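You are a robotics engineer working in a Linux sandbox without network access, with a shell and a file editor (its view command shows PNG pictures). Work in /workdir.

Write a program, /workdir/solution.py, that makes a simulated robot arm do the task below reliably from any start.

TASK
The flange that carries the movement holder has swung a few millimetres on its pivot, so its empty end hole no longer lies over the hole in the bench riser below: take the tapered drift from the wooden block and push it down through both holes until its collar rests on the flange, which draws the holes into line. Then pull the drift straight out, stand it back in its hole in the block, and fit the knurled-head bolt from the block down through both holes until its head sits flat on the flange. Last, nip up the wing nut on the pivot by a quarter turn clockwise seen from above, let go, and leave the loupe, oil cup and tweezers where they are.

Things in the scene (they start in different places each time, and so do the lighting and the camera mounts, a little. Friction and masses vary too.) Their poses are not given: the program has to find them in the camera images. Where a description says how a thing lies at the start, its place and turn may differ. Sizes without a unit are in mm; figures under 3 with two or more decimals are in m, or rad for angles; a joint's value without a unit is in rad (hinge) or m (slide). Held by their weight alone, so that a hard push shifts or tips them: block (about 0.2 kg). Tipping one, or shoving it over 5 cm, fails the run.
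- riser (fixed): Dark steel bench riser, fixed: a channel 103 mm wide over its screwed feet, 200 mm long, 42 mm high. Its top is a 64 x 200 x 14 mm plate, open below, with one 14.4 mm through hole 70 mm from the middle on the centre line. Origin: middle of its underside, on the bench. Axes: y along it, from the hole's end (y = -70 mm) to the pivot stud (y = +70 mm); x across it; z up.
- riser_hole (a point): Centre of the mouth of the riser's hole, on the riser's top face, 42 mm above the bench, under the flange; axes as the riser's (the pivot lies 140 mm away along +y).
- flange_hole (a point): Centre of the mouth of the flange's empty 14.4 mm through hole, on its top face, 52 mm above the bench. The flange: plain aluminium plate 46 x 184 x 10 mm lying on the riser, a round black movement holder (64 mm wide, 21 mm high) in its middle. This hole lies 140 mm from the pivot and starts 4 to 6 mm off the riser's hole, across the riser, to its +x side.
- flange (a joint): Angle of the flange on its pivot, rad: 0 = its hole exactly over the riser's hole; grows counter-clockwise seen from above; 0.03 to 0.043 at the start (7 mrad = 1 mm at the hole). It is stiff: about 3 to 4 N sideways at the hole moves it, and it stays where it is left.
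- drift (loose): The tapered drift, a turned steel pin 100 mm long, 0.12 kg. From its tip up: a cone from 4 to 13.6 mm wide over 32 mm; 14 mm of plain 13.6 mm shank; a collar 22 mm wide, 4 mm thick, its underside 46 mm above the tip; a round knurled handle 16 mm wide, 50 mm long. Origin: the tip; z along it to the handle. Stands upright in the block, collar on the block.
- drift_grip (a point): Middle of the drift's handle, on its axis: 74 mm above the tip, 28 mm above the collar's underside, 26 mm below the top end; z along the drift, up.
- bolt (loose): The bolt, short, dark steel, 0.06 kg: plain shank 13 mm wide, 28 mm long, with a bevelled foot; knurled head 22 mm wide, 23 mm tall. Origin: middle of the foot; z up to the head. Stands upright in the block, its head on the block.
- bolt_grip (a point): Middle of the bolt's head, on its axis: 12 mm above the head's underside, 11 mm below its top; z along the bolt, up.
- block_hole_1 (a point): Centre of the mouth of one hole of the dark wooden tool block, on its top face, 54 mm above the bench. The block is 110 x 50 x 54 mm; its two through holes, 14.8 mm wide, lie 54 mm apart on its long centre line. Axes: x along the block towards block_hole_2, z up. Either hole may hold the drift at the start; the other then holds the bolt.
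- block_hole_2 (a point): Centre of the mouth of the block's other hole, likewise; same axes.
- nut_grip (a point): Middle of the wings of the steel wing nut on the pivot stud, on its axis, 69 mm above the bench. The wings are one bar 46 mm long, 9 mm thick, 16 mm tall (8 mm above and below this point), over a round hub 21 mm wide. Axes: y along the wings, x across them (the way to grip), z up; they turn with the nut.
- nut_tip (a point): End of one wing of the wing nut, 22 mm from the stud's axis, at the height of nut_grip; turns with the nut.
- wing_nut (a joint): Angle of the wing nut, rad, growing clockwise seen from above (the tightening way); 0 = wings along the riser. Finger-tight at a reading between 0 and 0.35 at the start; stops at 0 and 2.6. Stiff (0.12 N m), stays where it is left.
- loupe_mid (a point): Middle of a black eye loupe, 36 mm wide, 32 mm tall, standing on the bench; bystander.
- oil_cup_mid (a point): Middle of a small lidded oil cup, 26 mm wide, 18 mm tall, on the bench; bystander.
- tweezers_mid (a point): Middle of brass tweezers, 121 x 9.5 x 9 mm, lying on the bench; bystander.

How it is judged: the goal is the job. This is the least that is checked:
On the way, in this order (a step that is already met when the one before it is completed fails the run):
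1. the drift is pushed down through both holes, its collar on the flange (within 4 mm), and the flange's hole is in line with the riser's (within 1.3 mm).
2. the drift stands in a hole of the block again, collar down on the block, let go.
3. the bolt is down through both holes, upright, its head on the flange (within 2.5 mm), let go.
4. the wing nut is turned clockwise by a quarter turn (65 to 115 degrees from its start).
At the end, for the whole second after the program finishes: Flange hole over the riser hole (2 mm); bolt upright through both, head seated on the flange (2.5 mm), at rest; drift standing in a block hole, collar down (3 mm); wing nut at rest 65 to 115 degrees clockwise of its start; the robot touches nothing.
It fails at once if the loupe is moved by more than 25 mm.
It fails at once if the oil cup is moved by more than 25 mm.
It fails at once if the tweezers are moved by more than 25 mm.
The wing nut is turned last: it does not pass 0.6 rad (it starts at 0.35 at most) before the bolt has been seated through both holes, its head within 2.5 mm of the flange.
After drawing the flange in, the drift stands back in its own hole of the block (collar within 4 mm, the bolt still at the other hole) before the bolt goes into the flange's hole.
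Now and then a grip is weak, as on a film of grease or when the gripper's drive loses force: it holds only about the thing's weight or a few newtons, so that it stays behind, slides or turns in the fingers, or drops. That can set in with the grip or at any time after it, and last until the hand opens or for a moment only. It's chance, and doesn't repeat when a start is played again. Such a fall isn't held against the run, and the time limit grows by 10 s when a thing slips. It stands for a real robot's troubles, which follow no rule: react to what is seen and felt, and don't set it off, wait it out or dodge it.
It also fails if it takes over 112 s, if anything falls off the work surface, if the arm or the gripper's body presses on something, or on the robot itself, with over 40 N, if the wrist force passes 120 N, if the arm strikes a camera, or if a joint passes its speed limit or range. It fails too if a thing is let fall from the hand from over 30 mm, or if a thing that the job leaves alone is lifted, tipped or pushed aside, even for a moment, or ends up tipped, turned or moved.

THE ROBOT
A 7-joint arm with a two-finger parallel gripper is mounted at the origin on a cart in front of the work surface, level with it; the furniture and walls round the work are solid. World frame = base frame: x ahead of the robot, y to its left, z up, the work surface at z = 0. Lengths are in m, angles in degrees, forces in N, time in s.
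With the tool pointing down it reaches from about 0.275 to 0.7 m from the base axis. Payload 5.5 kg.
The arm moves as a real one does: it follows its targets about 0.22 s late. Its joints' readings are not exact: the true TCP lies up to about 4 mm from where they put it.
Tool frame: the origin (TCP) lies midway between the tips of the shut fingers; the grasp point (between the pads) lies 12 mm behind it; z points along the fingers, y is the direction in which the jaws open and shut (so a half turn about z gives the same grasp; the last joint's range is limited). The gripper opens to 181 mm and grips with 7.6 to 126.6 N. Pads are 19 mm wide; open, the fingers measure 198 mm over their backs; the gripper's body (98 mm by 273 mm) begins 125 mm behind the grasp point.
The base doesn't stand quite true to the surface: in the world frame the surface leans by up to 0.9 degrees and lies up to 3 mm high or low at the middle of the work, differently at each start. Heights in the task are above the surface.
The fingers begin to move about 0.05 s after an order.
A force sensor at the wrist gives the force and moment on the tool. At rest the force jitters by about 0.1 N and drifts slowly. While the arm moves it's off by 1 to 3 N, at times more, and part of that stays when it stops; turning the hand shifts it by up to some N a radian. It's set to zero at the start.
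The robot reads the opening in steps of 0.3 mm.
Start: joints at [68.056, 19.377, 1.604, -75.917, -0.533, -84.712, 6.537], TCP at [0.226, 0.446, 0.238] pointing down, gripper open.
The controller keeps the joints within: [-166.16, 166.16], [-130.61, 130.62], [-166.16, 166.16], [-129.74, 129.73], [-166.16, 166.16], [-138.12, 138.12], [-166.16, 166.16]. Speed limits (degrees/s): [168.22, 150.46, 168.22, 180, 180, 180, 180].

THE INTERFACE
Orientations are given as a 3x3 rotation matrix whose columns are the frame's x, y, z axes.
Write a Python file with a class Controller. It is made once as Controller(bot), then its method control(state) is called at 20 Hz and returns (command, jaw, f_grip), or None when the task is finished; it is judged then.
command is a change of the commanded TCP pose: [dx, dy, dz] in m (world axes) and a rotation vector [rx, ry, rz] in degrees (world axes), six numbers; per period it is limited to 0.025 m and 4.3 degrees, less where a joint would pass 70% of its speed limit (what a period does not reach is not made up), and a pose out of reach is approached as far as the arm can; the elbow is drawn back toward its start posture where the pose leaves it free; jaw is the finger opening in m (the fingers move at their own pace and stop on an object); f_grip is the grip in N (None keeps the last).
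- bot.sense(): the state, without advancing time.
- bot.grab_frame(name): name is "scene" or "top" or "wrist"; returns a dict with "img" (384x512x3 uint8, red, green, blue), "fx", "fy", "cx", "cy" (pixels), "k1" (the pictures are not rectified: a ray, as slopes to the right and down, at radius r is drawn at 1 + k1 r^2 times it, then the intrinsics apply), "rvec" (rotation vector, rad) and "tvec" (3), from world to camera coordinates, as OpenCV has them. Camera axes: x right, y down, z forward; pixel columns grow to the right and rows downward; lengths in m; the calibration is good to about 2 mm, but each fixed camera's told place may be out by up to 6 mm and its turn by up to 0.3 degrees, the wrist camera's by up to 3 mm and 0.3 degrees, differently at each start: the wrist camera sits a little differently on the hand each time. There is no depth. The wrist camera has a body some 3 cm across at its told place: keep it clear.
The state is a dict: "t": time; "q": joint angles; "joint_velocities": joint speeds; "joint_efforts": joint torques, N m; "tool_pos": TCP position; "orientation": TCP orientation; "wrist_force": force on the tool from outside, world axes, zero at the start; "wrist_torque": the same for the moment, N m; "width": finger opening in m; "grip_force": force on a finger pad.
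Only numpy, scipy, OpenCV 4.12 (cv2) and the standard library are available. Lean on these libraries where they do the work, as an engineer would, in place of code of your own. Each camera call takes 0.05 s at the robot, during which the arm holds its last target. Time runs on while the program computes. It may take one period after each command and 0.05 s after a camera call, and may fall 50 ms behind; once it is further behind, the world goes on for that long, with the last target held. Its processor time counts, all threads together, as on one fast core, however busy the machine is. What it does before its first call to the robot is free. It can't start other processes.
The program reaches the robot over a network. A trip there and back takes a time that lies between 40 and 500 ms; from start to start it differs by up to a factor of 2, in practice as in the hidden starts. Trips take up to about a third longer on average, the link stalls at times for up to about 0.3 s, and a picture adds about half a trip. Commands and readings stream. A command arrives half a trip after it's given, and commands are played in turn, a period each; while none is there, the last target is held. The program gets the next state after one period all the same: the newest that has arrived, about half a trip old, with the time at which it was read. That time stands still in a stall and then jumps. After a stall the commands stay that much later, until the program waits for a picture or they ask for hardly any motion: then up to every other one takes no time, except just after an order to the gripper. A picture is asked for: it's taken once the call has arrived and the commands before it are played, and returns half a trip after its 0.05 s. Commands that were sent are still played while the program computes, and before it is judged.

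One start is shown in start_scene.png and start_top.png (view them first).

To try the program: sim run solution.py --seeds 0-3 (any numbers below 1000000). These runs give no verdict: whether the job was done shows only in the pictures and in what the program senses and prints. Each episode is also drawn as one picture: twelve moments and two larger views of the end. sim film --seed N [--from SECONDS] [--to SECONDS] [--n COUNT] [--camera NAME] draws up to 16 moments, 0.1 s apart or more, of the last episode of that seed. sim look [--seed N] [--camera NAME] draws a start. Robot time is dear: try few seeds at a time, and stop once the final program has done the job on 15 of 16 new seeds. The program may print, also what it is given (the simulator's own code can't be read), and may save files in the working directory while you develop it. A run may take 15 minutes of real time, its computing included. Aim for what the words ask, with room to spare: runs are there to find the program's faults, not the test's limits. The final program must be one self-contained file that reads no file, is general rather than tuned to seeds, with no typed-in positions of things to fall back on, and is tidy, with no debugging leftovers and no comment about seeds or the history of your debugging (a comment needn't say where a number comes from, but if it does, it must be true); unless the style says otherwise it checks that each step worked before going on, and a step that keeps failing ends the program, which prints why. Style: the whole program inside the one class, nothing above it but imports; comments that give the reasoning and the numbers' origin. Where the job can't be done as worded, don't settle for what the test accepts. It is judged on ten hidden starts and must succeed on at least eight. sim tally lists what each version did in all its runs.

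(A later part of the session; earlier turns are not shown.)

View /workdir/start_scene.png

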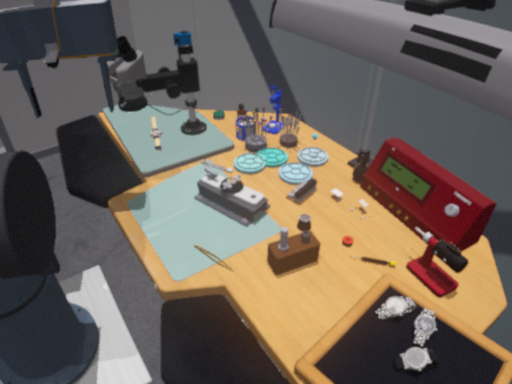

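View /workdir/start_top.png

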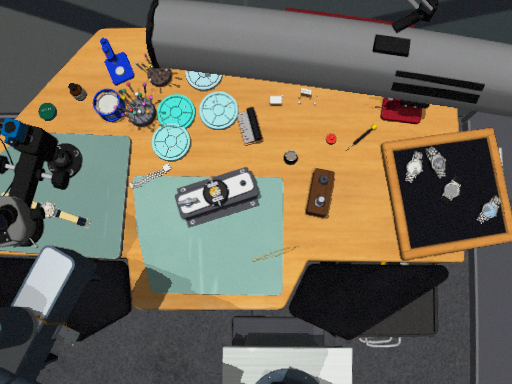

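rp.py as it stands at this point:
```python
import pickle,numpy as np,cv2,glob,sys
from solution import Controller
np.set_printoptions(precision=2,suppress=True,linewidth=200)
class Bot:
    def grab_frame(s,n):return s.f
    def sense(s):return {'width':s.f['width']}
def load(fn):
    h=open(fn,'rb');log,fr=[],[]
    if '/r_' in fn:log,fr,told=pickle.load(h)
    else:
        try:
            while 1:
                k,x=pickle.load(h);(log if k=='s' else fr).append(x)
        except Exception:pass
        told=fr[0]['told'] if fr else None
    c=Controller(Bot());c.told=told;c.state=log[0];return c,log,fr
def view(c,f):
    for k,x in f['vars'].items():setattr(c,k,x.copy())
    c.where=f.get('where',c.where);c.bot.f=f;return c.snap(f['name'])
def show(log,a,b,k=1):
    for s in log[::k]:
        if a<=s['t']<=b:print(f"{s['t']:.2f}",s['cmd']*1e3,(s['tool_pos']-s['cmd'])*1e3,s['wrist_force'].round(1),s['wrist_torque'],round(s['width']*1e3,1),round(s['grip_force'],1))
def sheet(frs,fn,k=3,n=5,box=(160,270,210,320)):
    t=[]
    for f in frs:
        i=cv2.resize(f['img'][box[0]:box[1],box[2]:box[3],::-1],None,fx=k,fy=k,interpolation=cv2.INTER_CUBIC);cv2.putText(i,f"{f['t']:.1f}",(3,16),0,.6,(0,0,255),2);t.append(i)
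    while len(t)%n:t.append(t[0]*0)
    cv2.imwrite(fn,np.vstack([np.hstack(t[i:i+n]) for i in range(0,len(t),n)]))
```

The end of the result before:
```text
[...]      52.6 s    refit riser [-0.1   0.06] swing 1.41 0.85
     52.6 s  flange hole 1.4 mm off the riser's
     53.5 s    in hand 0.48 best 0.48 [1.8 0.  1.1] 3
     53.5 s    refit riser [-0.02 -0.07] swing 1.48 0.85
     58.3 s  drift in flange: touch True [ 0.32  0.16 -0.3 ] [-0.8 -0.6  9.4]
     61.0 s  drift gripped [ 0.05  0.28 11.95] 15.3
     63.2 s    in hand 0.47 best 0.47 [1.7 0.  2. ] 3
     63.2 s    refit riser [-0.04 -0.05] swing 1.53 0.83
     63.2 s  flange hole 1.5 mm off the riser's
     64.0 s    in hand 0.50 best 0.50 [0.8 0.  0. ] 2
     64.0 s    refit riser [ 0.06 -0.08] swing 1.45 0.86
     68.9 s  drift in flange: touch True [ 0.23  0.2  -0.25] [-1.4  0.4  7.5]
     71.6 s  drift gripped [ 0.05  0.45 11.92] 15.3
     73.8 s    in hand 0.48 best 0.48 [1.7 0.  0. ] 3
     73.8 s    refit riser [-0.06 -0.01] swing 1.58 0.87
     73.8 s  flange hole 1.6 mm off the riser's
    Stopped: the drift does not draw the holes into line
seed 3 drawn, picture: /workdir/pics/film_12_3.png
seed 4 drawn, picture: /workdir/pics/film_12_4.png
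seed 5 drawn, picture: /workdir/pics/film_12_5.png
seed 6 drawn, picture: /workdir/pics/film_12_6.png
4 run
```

```bash
cd /workdir; python3 -c "
from rp import *
c,log,fr=load('d/s_220248645.pkl');a=fr[5:9]
show(log,20.5,27.5,4);print()
c,log,fr=load('d/s_220251024.pkl');a+=fr[5:9]
show(log,20.5,27.5,4);print()
c,log,fr=load('d/s_220250650.pkl');a+=fr[6:10]
show(log,22.5,25.2,4);print();show(log,33,37.5,4);print()
c,log,fr=load('d/s_220249946.pkl')
show(log,62,65,2)
sheet(a,'m.png',k=4,n=4,box=(160,270,205,315))
"
```

View /workdir/m.png

```text
20.64 [518.04  64.22  77.31] [ 1.66  0.34 13.32] [-0.  -0.1 -1.1] [-0.    0.01  0.  ] 15.3 30.0
20.83 [518.04  64.22  72.31] [ 1.07  0.34 13.96] [ 0.7 -0.2 -0.8] [ 0.02 -0.22  0.  ] 15.3 30.0
21.06 [518.04  64.22  67.31] [ 0.99  0.33 13.61] [ 3.2 -0.   0.2] [ 0.06 -1.05 -0.  ] 15.3 30.0
21.21 [518.04  64.22  62.95] [ 0.59  0.27 14.1 ] [ 3.8 -0.1  0.2] [ 0.03 -1.04  0.  ] 15.3 30.0
21.45 [518.04  64.22  60.8 ] [ 0.29  0.23 10.09] [ 2.9 -0.1 -0.2] [-0.02 -0.98 -0.  ] 15.3 30.0
21.66 [518.04  64.22  59.7 ] [0.12 0.19 6.09] [ 3.  -0.4 -0.2] [-0.04 -0.98  0.  ] 15.3 30.0
21.86 [518.04  64.22  58.99] [0.1  0.21 3.53] [ 3.5 -0.2 -0.3] [-0.04 -0.96  0.  ] 15.3 30.0
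22.06 [518.04  64.22  58.43] [0.09 0.22 2.47] [ 2.6 -0.4 -0.3] [-0.06 -0.79  0.  ] 15.3 30.0
22.21 [518.04  64.22  57.92] [0.1  0.22 2.2 ] [ 2.6 -0.6 -0.1] [-0.08 -0.71 -0.  ] 15.3 30.0
22.42 [518.04  64.22  57.46] [0.13 0.22 1.9 ] [ 2.2 -0.5  0.2] [-0.08 -0.65 -0.01] 15.3 30.0
22.65 [518.04  64.22  57.04] [0.15 0.24 1.59] [ 2.2 -0.7  0.4] [-0.09 -0.62  0.  ] 15.3 30.0
22.86 [518.04  64.22  56.56] [0.15 0.23 1.51] [ 2.4 -0.5 -0. ] [-0.1  -0.62 -0.01] 15.3 30.0
23.05 [518.04  64.22  55.92] [0.23 0.23 1.81] [ 2.1 -0.4  3.2] [-0.04 -0.56 -0.  ] 15.3 30.0
23.26 [518.04  64.22  58.05] [ 0.39  0.23 -0.49] [ 0.7  0.1 10.9] [ 0.07 -0.16 -0.01] 15.3 30.0
23.44 [518.04  64.22  58.05] [ 0.45  0.21 -0.59] [-1.2  0.5 18.8] [0.18 0.43 0.01] 15.3 30.0
23.65 [518.22  64.24  57.09] [0.05 0.39 0.19] [ 0.2  0.  -0.1] [0.01 0.   0.  ] 29.6 0.0
23.85 [518.22  64.24  53.77] [0.04 0.53 3.5 ] [ 0.   0.  -0.1] [0.02 0.   0.  ] 32.1 0.0
24.05 [518.22  64.24  51.81] [-0.54 -0.3   5.58] [ 0.2 -0.2  0.1] [-0.01  0.01  0.  ] 32.1 0.0
24.25 [518.22  64.24  50.78] [-1.    0.06  5.98] [ 0.2 -0.   0. ] [ 0.01  0.   -0.  ] 32.1 0.0
24.46 [518.22  64.24  55.32] [ 1.1   0.48 -1.04] [0.2 0.  0.2] [ 0.01 -0.03 -0.01] 32.1 0.0
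24.64 [518.22  64.24  55.72] [ 0.24  0.27 -3.53] [ 0.  -0.4 -0. ] [-0.01  0.01 -0.  ] 32.1 0.0
24.83 [518.22  64.24  56.12] [ 0.22  0.26 -4.7 ] [ 0.1 -0.2  0.3] [ 0.   -0.01 -0.  ] 32.1 0.0
25.06 [518.22  64.24  56.52] [-2.6  -0.42 -5.08] [ 0.   0.3 -0. ] [0.   0.01 0.  ] 32.1 0.0
25.26 [518.22  64.24  56.92] [-2.78 -0.52 -3.4 ] [ 0.2 -0.5 -0.3] [-0.01  0.01  0.01] 32.1 0.0
25.44 [518.22  64.24  57.32] [-0.51 -0.04 -1.22] [ 0.1 -0.1  0. ] [ 0.   -0.   -0.01] 32.1 0.0
25.66 [518.22  64.24  57.72] [-0.17  0.34 -0.84] [ 0.2 -0.   0. ] [-0.    0.01  0.  ] 32.1 0.0
25.85 [518.22  64.24  58.28] [ 0.04  0.33 -0.83] [ 0.  -1.8  0.4] [-0.1   0.02 -0.01] 15.6 20.4
26.03 [518.22  64.24  60.74] [ 0.04  0.3  -2.91] [-0.2 -0.3 -1.2] [-0.    0.04  0.  ] 15.3 30.0
26.24 [518.22  64.24  66.19] [ 0.07  0.26 -7.85] [-0.5 -0.2 -1.3] [-0.01  0.1  -0.01] 15.3 30.0
26.46 [518.22  64.24  74.18] [  0.05   0.25 -14.47] [ 0.  -0.2 -1.4] [-0.    0.07 -0.  ] 15.3 30.0
26.62 [518.22  64.24  82.18] [  0.07   0.29 -19.55] [-0.  -0.3 -1.6] [0.01 0.01 0.01] 15.3 30.0
26.85 [518.22  64.24  90.18] [  0.1    0.36 -20.22] [ 0.3 -0.1 -1.4] [0.   0.01 0.  ] 15.3 30.0
27.05 [518.22  64.24  99.36] [  0.04   0.43 -21.53] [ 0.3 -0.3 -1.2] [-0.    0.01  0.  ] 15.3 30.0
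27.22 [518.22  64.24 111.24] [ -0.11   0.46 -26.83] [ 0.1 -0.2 -1.5] [-0.01 -0.   -0.  ] 15.3 30.0
27.45 [518.22  64.24 126.26] [ -0.39   0.9  -32.21] [-0.1  0.5 -1.7] [ 0.06  0.02 -0.  ] 15.3 30.0

20.52 [483.19  44.99  91.2 ] [ 2.79 -0.1  13.9 ] [-0.  -0.2 -1.1] [-0.03  0.02  0.01] 15.6 17.8
20.73 [482.08  45.1   86.2 ] [ 3.71 -0.02 15.7 ] [ 0.2 -0.4 -0.8] [-0.01 -0.    0.01] 15.6 17.8
20.92 [482.08  45.1   81.2 ] [ 2.55  0.01 16.02] [ 0.3 -0.2 -0.5] [-0.02 -0.04  0.02] 15.6 17.8
21.12 [482.08  45.1   76.2 ] [ 1.44  0.13 16.03] [ 0.5 -0.7 -0.8] [-0.02 -0.04  0.01] 15.6 17.8
21.31 [482.08  45.1   71.2 ] [ 0.73  0.13 16.43] [ 1.2 -0.8  1.4] [-0.17 -0.17  0.02] 15.6 17.8
21.52 [482.08  45.1   67.37] [ 0.32  0.17 14.97] [ 1.  -0.9  1.3] [-0.24 -0.14  0.01] 15.6 17.8
21.72 [482.08  45.1   65.57] [ 0.23  0.16 11.68] [ 0.8 -1.2  2. ] [-0.29 -0.16  0.01] 15.6 17.8
21.92 [482.08  45.1   64.59] [0.07 0.17 7.66] [ 0.3 -1.1  1.1] [-0.35  0.03  0.01] 15.3 30.0
22.12 [482.08  45.1   63.94] [-0.28  0.19  4.37] [-1.7 -1.4  1.5] [-0.28  0.54  0.01] 15.3 30.0
22.32 [482.08  45.1   63.39] [-0.31  0.19  2.88] [-4.2 -1.   4.7] [-0.22  1.2   0.01] 15.3 30.0
22.51 [482.08  45.1   62.89] [-0.33  0.21  2.26] [-4.6 -1.3  1.7] [-0.27  1.47  0.01] 15.3 30.0
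22.70 [482.08  45.1   62.44] [-0.31  0.2   2.  ] [-5.1 -1.1  1.8] [-0.26  1.64  0.01] 15.3 30.0
22.93 [482.08  45.1   62.03] [-0.35  0.2   1.76] [-5.3 -1.   1.8] [-0.27  1.68  0.01] 15.3 30.0
23.12 [482.08  45.1   61.51] [-0.36  0.2   1.65] [-5.5 -0.9  1.9] [-0.26  1.72  0.01] 15.3 30.0
23.32 [482.08  45.1   63.1 ] [-0.41  0.17 -0.44] [-6.7 -1.   9.7] [-0.1   2.03  0.02] 15.3 30.0
23.52 [482.08  45.1   63.1 ] [-0.39  0.14 -0.58] [-9.2 -0.4 18. ] [0.04 2.64 0.02] 15.3 30.0
23.72 [482.29  45.07  62.63] [ 0.34  0.39 -0.18] [-0.1 -0.3  0. ] [-0.02  0.02  0.02] 29.3 0.0
23.88 [482.29  45.07  59.62] [0.32 0.21 2.88] [ 0.2 -0.3  0.1] [-0.01  0.01  0.01] 31.8 0.0
24.10 [482.29  45.07  57.32] [-0.53  0.17  5.19] [ 0.3 -0.4 -0. ] [-0.02  0.01  0.02] 32.1 0.0
24.28 [482.29  45.07  56.18] [-0.78 -0.07  6.03] [ 0.5 -0.7  0.1] [-0.01 -0.01  0.03] 32.1 0.0
24.52 [482.29  45.07  55.53] [0.55 0.42 4.04] [ 0.3 -0.4 -0.1] [-0.01 -0.01  0.01] 32.1 0.0
24.72 [482.29  45.07  60.83] [ 1.8   0.61 -2.63] [ 0.3 -0.3 -0. ] [-0.01 -0.01  0.02] 32.1 0.0
24.92 [482.29  45.07  61.23] [ 0.51  0.32 -4.52] [ 0.2 -0.5 -0. ] [-0.01  0.02  0.03] 32.1 0.0
25.12 [482.29  45.07  61.63] [-1.99 -0.24 -4.87] [ 0.5 -0.2  0.2] [-0.01  0.    0.02] 32.1 0.0
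25.31 [482.29  45.07  62.03] [-3.47 -0.58 -3.94] [ 0.  -0.6 -0.1] [-0.02  0.04  0.01] 32.1 0.0
25.50 [482.29  45.07  62.43] [-0.72 -0.04 -1.37] [ 0.3 -0.4  0.2] [-0.   -0.02  0.01] 32.1 0.0
25.72 [482.29  45.07  62.83] [-0.15  0.02 -0.82] [ 0.4 -0.4 -0.2] [-0.   -0.    0.01] 32.1 0.0
25.91 [482.29  45.07  63.23] [ 0.    0.35 -0.69] [ 0.3 -0.5  0. ] [-0.01 -0.02  0.02] 24.5 0.0
26.11 [482.29  45.07  64.52] [ 0.01  0.21 -1.58] [ 0.4 -1.4 -2.4] [-0.26 -0.08  0.01] 15.3 30.0
26.32 [482.29  45.07  68.33] [ 0.06  0.23 -4.94] [ 0.1 -1.1 -2.5] [-0.27  0.05  0.01] 15.3 30.0
26.52 [482.29  45.07  75.49] [  0.09   0.23 -11.58] [ 0.2 -1.2 -2.4] [-0.27  0.02  0.01] 15.3 30.0
26.73 [482.29  45.07  83.49] [  0.12   0.28 -17.53] [ 0.8 -1.3 -2.1] [-0.3  -0.11  0.01] 15.3 30.0
26.91 [482.29  45.07  91.49] [  0.23   0.48 -21.23] [ 1.3 -2.1 -1.9] [-0.53 -0.38  0.01] 15.3 30.0
27.10 [482.29  45.07  99.79] [  0.21   0.77 -22.64] [ 1.3 -1.2 -1.4] [-0.44 -0.34  0.  ] 15.3 30.0
27.30 [482.29  45.07 110.23] [ -0.17   1.03 -25.29] [ 0.2 -0.4 -0.9] [-0.02  0.01  0.02] 15.3 30.0

22.51 [450.22 138.56  66.89] [ 0.71  0.16 14.55] [ 3.4 -1.7  0.3] [-0.35 -1.03 -0.02] 15.3 30.0
22.73 [450.22 138.56  64.29] [ 0.31  0.17 11.36] [ 3.5 -1.5  0.6] [-0.42 -0.98 -0.02] 15.3 30.0
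22.94 [450.22 138.56  63.02] [0.16 0.17 7.41] [ 3.2 -1.7 -0.7] [-0.49 -0.95 -0.01] 15.3 30.0
23.13 [450.22 138.56  62.23] [0.07 0.19 4.36] [ 3.2 -1.6 -0.3] [-0.47 -0.92 -0.01] 15.3 30.0
23.35 [450.22 138.56  61.65] [0.04 0.22 2.69] [ 2.3 -1.8  0.1] [-0.47 -0.66 -0.02] 15.3 30.0
23.53 [450.22 138.56  61.13] [0.04 0.23 2.17] [ 2.1 -1.5 -0.1] [-0.47 -0.5  -0.02] 15.3 30.0
23.75 [450.22 138.56  60.66] [0.08 0.24 1.82] [ 1.5 -1.9 -0.1] [-0.47 -0.38 -0.01] 15.3 30.0
23.96 [450.22 138.56  60.23] [0.1  0.23 1.64] [ 1.2 -1.8  0.5] [-0.47 -0.31 -0.01] 15.3 30.0
24.15 [450.22 138.56  59.79] [0.13 0.24 1.61] [ 1.  -2.   0.1] [-0.46 -0.24 -0.01] 15.3 30.0
24.32 [450.22 138.56  59.19] [0.14 0.24 1.8 ] [ 1.1 -1.6  0.2] [-0.46 -0.21 -0.02] 15.3 30.0
24.51 [450.22 138.56  58.4 ] [0.15 0.24 2.2 ] [ 0.9 -1.7  0.1] [-0.46 -0.17 -0.01] 15.3 30.0
24.75 [450.22 138.56  60.65] [ 0.2   0.19 -0.44] [-1.  -1.5 11.1] [-0.34  0.35  0.  ] 15.3 30.0
24.95 [450.22 138.56  60.65] [ 0.24  0.15 -0.65] [-3.9 -1.4 25.2] [-0.25  1.16 -0.  ] 15.3 30.0
25.14 [450.43 138.51  60.18] [-0.08  0.48 -0.48] [-0.2 -0.4 -0.7] [-0.03  0.06 -0.01] 24.2 0.0

33.06 [450.26 138.59  86.51] [ 1.15 -0.23 13.57] [ 0.4 -0.3 -1. ] [-0.01 -0.02 -0.02] 15.6 18.0
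33.26 [450.03 138.62  81.51] [ 0.95  0.15 13.66] [ 0.5  0.2 -0.7] [-0.   -0.01 -0.01] 15.6 18.0
33.47 [450.03 138.62  76.51] [ 0.63  0.2  13.57] [ 0.1 -0.1 -0.8] [-0.02 -0.01  0.  ] 15.6 18.0
33.67 [450.03 138.62  71.51] [ 0.32  0.24 13.57] [ 0.5 -0.5 -1. ] [-0.   -0.01 -0.01] 15.6 18.0
33.87 [450.03 138.62  66.52] [ 0.23  0.26 13.57] [ 0.3 -0.1 -0.8] [ 0.   -0.01 -0.01] 15.6 18.0
34.04 [450.03 138.62  63.36] [ 0.2   0.24 12.34] [ 0.3 -0.3 -0.5] [ 0.01 -0.01 -0.01] 15.6 18.0
34.24 [450.03 138.62  61.86] [0.16 0.22 8.9 ] [ 0.5  0.1 -0.9] [-0.   -0.01 -0.01] 15.6 18.0
34.46 [450.03 138.62  60.98] [0.18 0.25 5.58] [ 0.4 -0.2 -1.1] [-0.01  0.01 -0.  ] 15.6 18.0
34.66 [450.03 138.62  60.38] [0.16 0.18 3.41] [ 0.5 -0.3 -0.5] [-0.07 -0.01 -0.01] 15.6 18.0
34.86 [450.03 138.62  59.84] [0.26 0.21 2.52] [ 0.3 -0.5 -0.3] [-0.12 -0.04 -0.01] 15.6 18.0
35.08 [450.03 138.62  59.35] [0.25 0.22 2.04] [ 0.6 -0.7 -0.1] [-0.16 -0.06 -0.  ] 15.6 18.0
35.26 [450.03 138.62  58.92] [0.28 0.2  1.92] [ 0.6 -0.9  2. ] [-0.18 -0.03 -0.01] 15.6 18.0
35.47 [450.03 138.62  58.49] [0.34 0.16 1.79] [ 0.3 -0.1  1.9] [-0.02 -0.01 -0.01] 15.6 18.0
35.67 [450.03 138.62  57.94] [0.15 0.22 1.7 ] [ 0.3 -1.1  2.1] [-0.25 -0.03 -0.01] 15.6 18.0
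35.83 [450.03 138.62  57.2 ] [0.16 0.22 2.07] [ 0.3 -1.4  1.7] [-0.29 -0.01 -0.01] 15.6 18.0
36.08 [450.03 138.62  56.24] [0.18 0.22 2.44] [ 0.4 -1.2  1.6] [-0.31 -0.02 -0.02] 15.6 18.0
36.27 [450.03 138.62  55.24] [0.19 0.24 2.83] [ 0.4 -1.2  1.9] [-0.32 -0.02 -0.01] 15.6 18.0
36.45 [450.03 138.62  54.24] [0.2  0.23 3.07] [ 0.5 -1.3  1.8] [-0.33 -0.02 -0.02] 15.6 18.0
36.66 [450.03 138.62  53.24] [0.17 0.23 3.05] [ 0.4 -1.3  1.8] [-0.34 -0.02 -0.02] 15.6 18.0
36.83 [450.03 138.62  52.24] [0.19 0.24 3.23] [ 0.4 -1.5  1.7] [-0.34 -0.01 -0.01] 15.6 18.0
37.06 [450.03 138.62  55.04] [ 0.35  0.2  -0.55] [-0.6 -1.5  9.7] [-0.35  0.21 -0.01] 15.6 18.7
37.19 [450.03 138.62  55.04] [ 0.69  0.18 -0.86] [-1.2 -1.7 17.9] [-0.35  0.36 -0.01] 15.6 18.9

62.12 [ 492.19 -138.43   57.82] [-0.05  0.3  22.13] [ 0.5  0.4 -0.4] [ 0.02  0.   -0.  ] 37.8 0.0
62.23 [ 492.19 -138.43   56.33] [-0.14  0.32 16.24] [-0.1  0.1 -0.4] [ 0.02  0.   -0.  ] 37.8 0.0
62.31 [ 492.19 -138.43   55.31] [-0.08  0.29 13.33] [ 0.   0.2 -0.6] [ 0.02  0.   -0.01] 37.8 0.0
62.42 [ 492.19 -138.43   54.62] [0.09 0.25 9.49] [ 0.1  0.3 -0.3] [0.02 0.01 0.  ] 37.8 0.0
62.52 [ 492.19 -138.43   54.09] [0.22 0.23 7.15] [ 0.1  0.3 -0.2] [ 0.01 -0.   -0.  ] 37.8 0.0
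62.63 [ 492.19 -138.43   53.67] [0.25 0.23 5.19] [ 0.4  0.5 -0. ] [ 0.01  0.   -0.  ] 37.8 0.0
62.72 [ 492.19 -138.43   53.35] [0.24 0.22 4.13] [0.2 0.4 0.1] [ 0.02  0.01 -0.  ] 37.8 0.0
62.83 [ 492.19 -138.43   58.45] [ 0.24  0.22 -2.32] [0.  0.5 0.2] [ 0.02  0.01 -0.  ] 37.8 0.0
62.92 [ 492.19 -138.43   58.65] [ 0.25  0.19 -2.95] [-2.5  3.4 22.2] [ 0.79  0.79 -0.01] 37.8 10.9
63.02 [ 492.19 -138.43   58.85] [ 0.29  0.18 -3.17] [-5.6  4.4 24.5] [ 1.05  1.69 -0.02] 37.8 12.2
63.12 [ 492.19 -138.43   59.05] [ 0.29  0.17 -3.41] [-6.1  5.2 30.3] [ 1.31  1.8  -0.01] 37.8 14.9
63.22 [ 492.19 -138.43   59.25] [ 0.28  0.18 -3.6 ] [-5.7  4.9 28.8] [ 1.21  1.65 -0.02] 37.8 14.4
63.33 [ 492.19 -138.43   59.45] [ 0.23  0.19 -3.78] [-0.4  3.1 25.5] [ 0.72  0.13 -0.01] 37.8 12.7
63.43 [ 492.19 -138.43   59.65] [ 0.18  0.22 -3.96] [ 4.2  1.6 22.7] [ 0.29 -1.15  0.01] 37.8 11.2
63.52 [ 492.19 -138.43   59.85] [ 0.15  0.22 -4.15] [ 6.3  0.9 21.1] [ 0.12 -1.75  0.01] 37.8 10.4
63.62 [ 492.19 -138.43   60.05] [ 0.05  0.24 -4.35] [ 6.9  0.6 19.9] [-0.03 -1.9   0.01] 37.8 9.8
63.71 [ 492.19 -138.43   60.25] [-0.36  0.23 -4.53] [ 6.6  0.7 19.1] [ 0.   -1.83  0.01] 37.8 9.4
63.83 [ 492.19 -138.43   60.61] [-0.75  0.23 -4.88] [ 6.3  0.5 18. ] [-0.05 -1.71 -0.  ] 37.8 8.9
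63.89 [ 492.19 -138.43   61.53] [-0.97  0.22 -5.8 ] [ 6.   0.4 17.4] [-0.04 -1.69  0.  ] 37.8 8.6
64.02 [ 492.19 -138.43   63.07] [-1.33  0.23 -7.32] [ 5.9  0.4 16.4] [-0.07 -1.62  0.01] 37.8 8.1
64.09 [ 492.19 -138.43   65.35] [-1.9   0.14 -9.57] [ 2.6 -2.1 19.7] [-0.81 -0.69 -0.01] 33.4 9.8
64.22 [ 492.19 -138.43   68.53] [ -2.69  -0.05 -12.71] [ 3.1 -1.1 15.6] [-0.43 -0.82  0.01] 20.4 32.3
64.33 [ 492.19 -138.43   72.51] [ -2.93   0.01 -16.68] [ 5.3 -0.6 12.7] [-0.32 -1.34  0.01] 20.4 32.2
64.42 [ 492.19 -138.43   76.59] [ -4.62   0.64 -20.58] [ 0.8  0.9 -1.4] [ 0.04 -0.05 -0.01] 20.4 30.0
64.49 [ 492.19 -138.43   81.16] [ -5.17   0.89 -23.87] [-0.1  0.3 -1.5] [0.02 0.04 0.  ] 20.4 30.0
64.62 [ 492.19 -138.43   86.38] [ -2.69   0.55 -23.54] [-0.6  0.4 -0.8] [ 0.02  0.21 -0.  ] 20.4 30.0
64.72 [ 492.19 -138.43   92.3 ] [ -1.24   0.37 -24.1 ] [-0.7  0.4 -0.8] [ 0.02  0.25 -0.01] 20.4 30.0
64.82 [ 492.19 -138.43   99.05] [ -0.62   0.34 -26.58] [-0.9  0.4 -1. ] [ 0.02  0.26 -0.  ] 20.4 30.0
64.92 [ 492.19 -138.43  106.72] [ -0.21   0.34 -29.75] [-0.5  0.5 -1.2] [0.02 0.25 0.  ] 20.4 30.0
```

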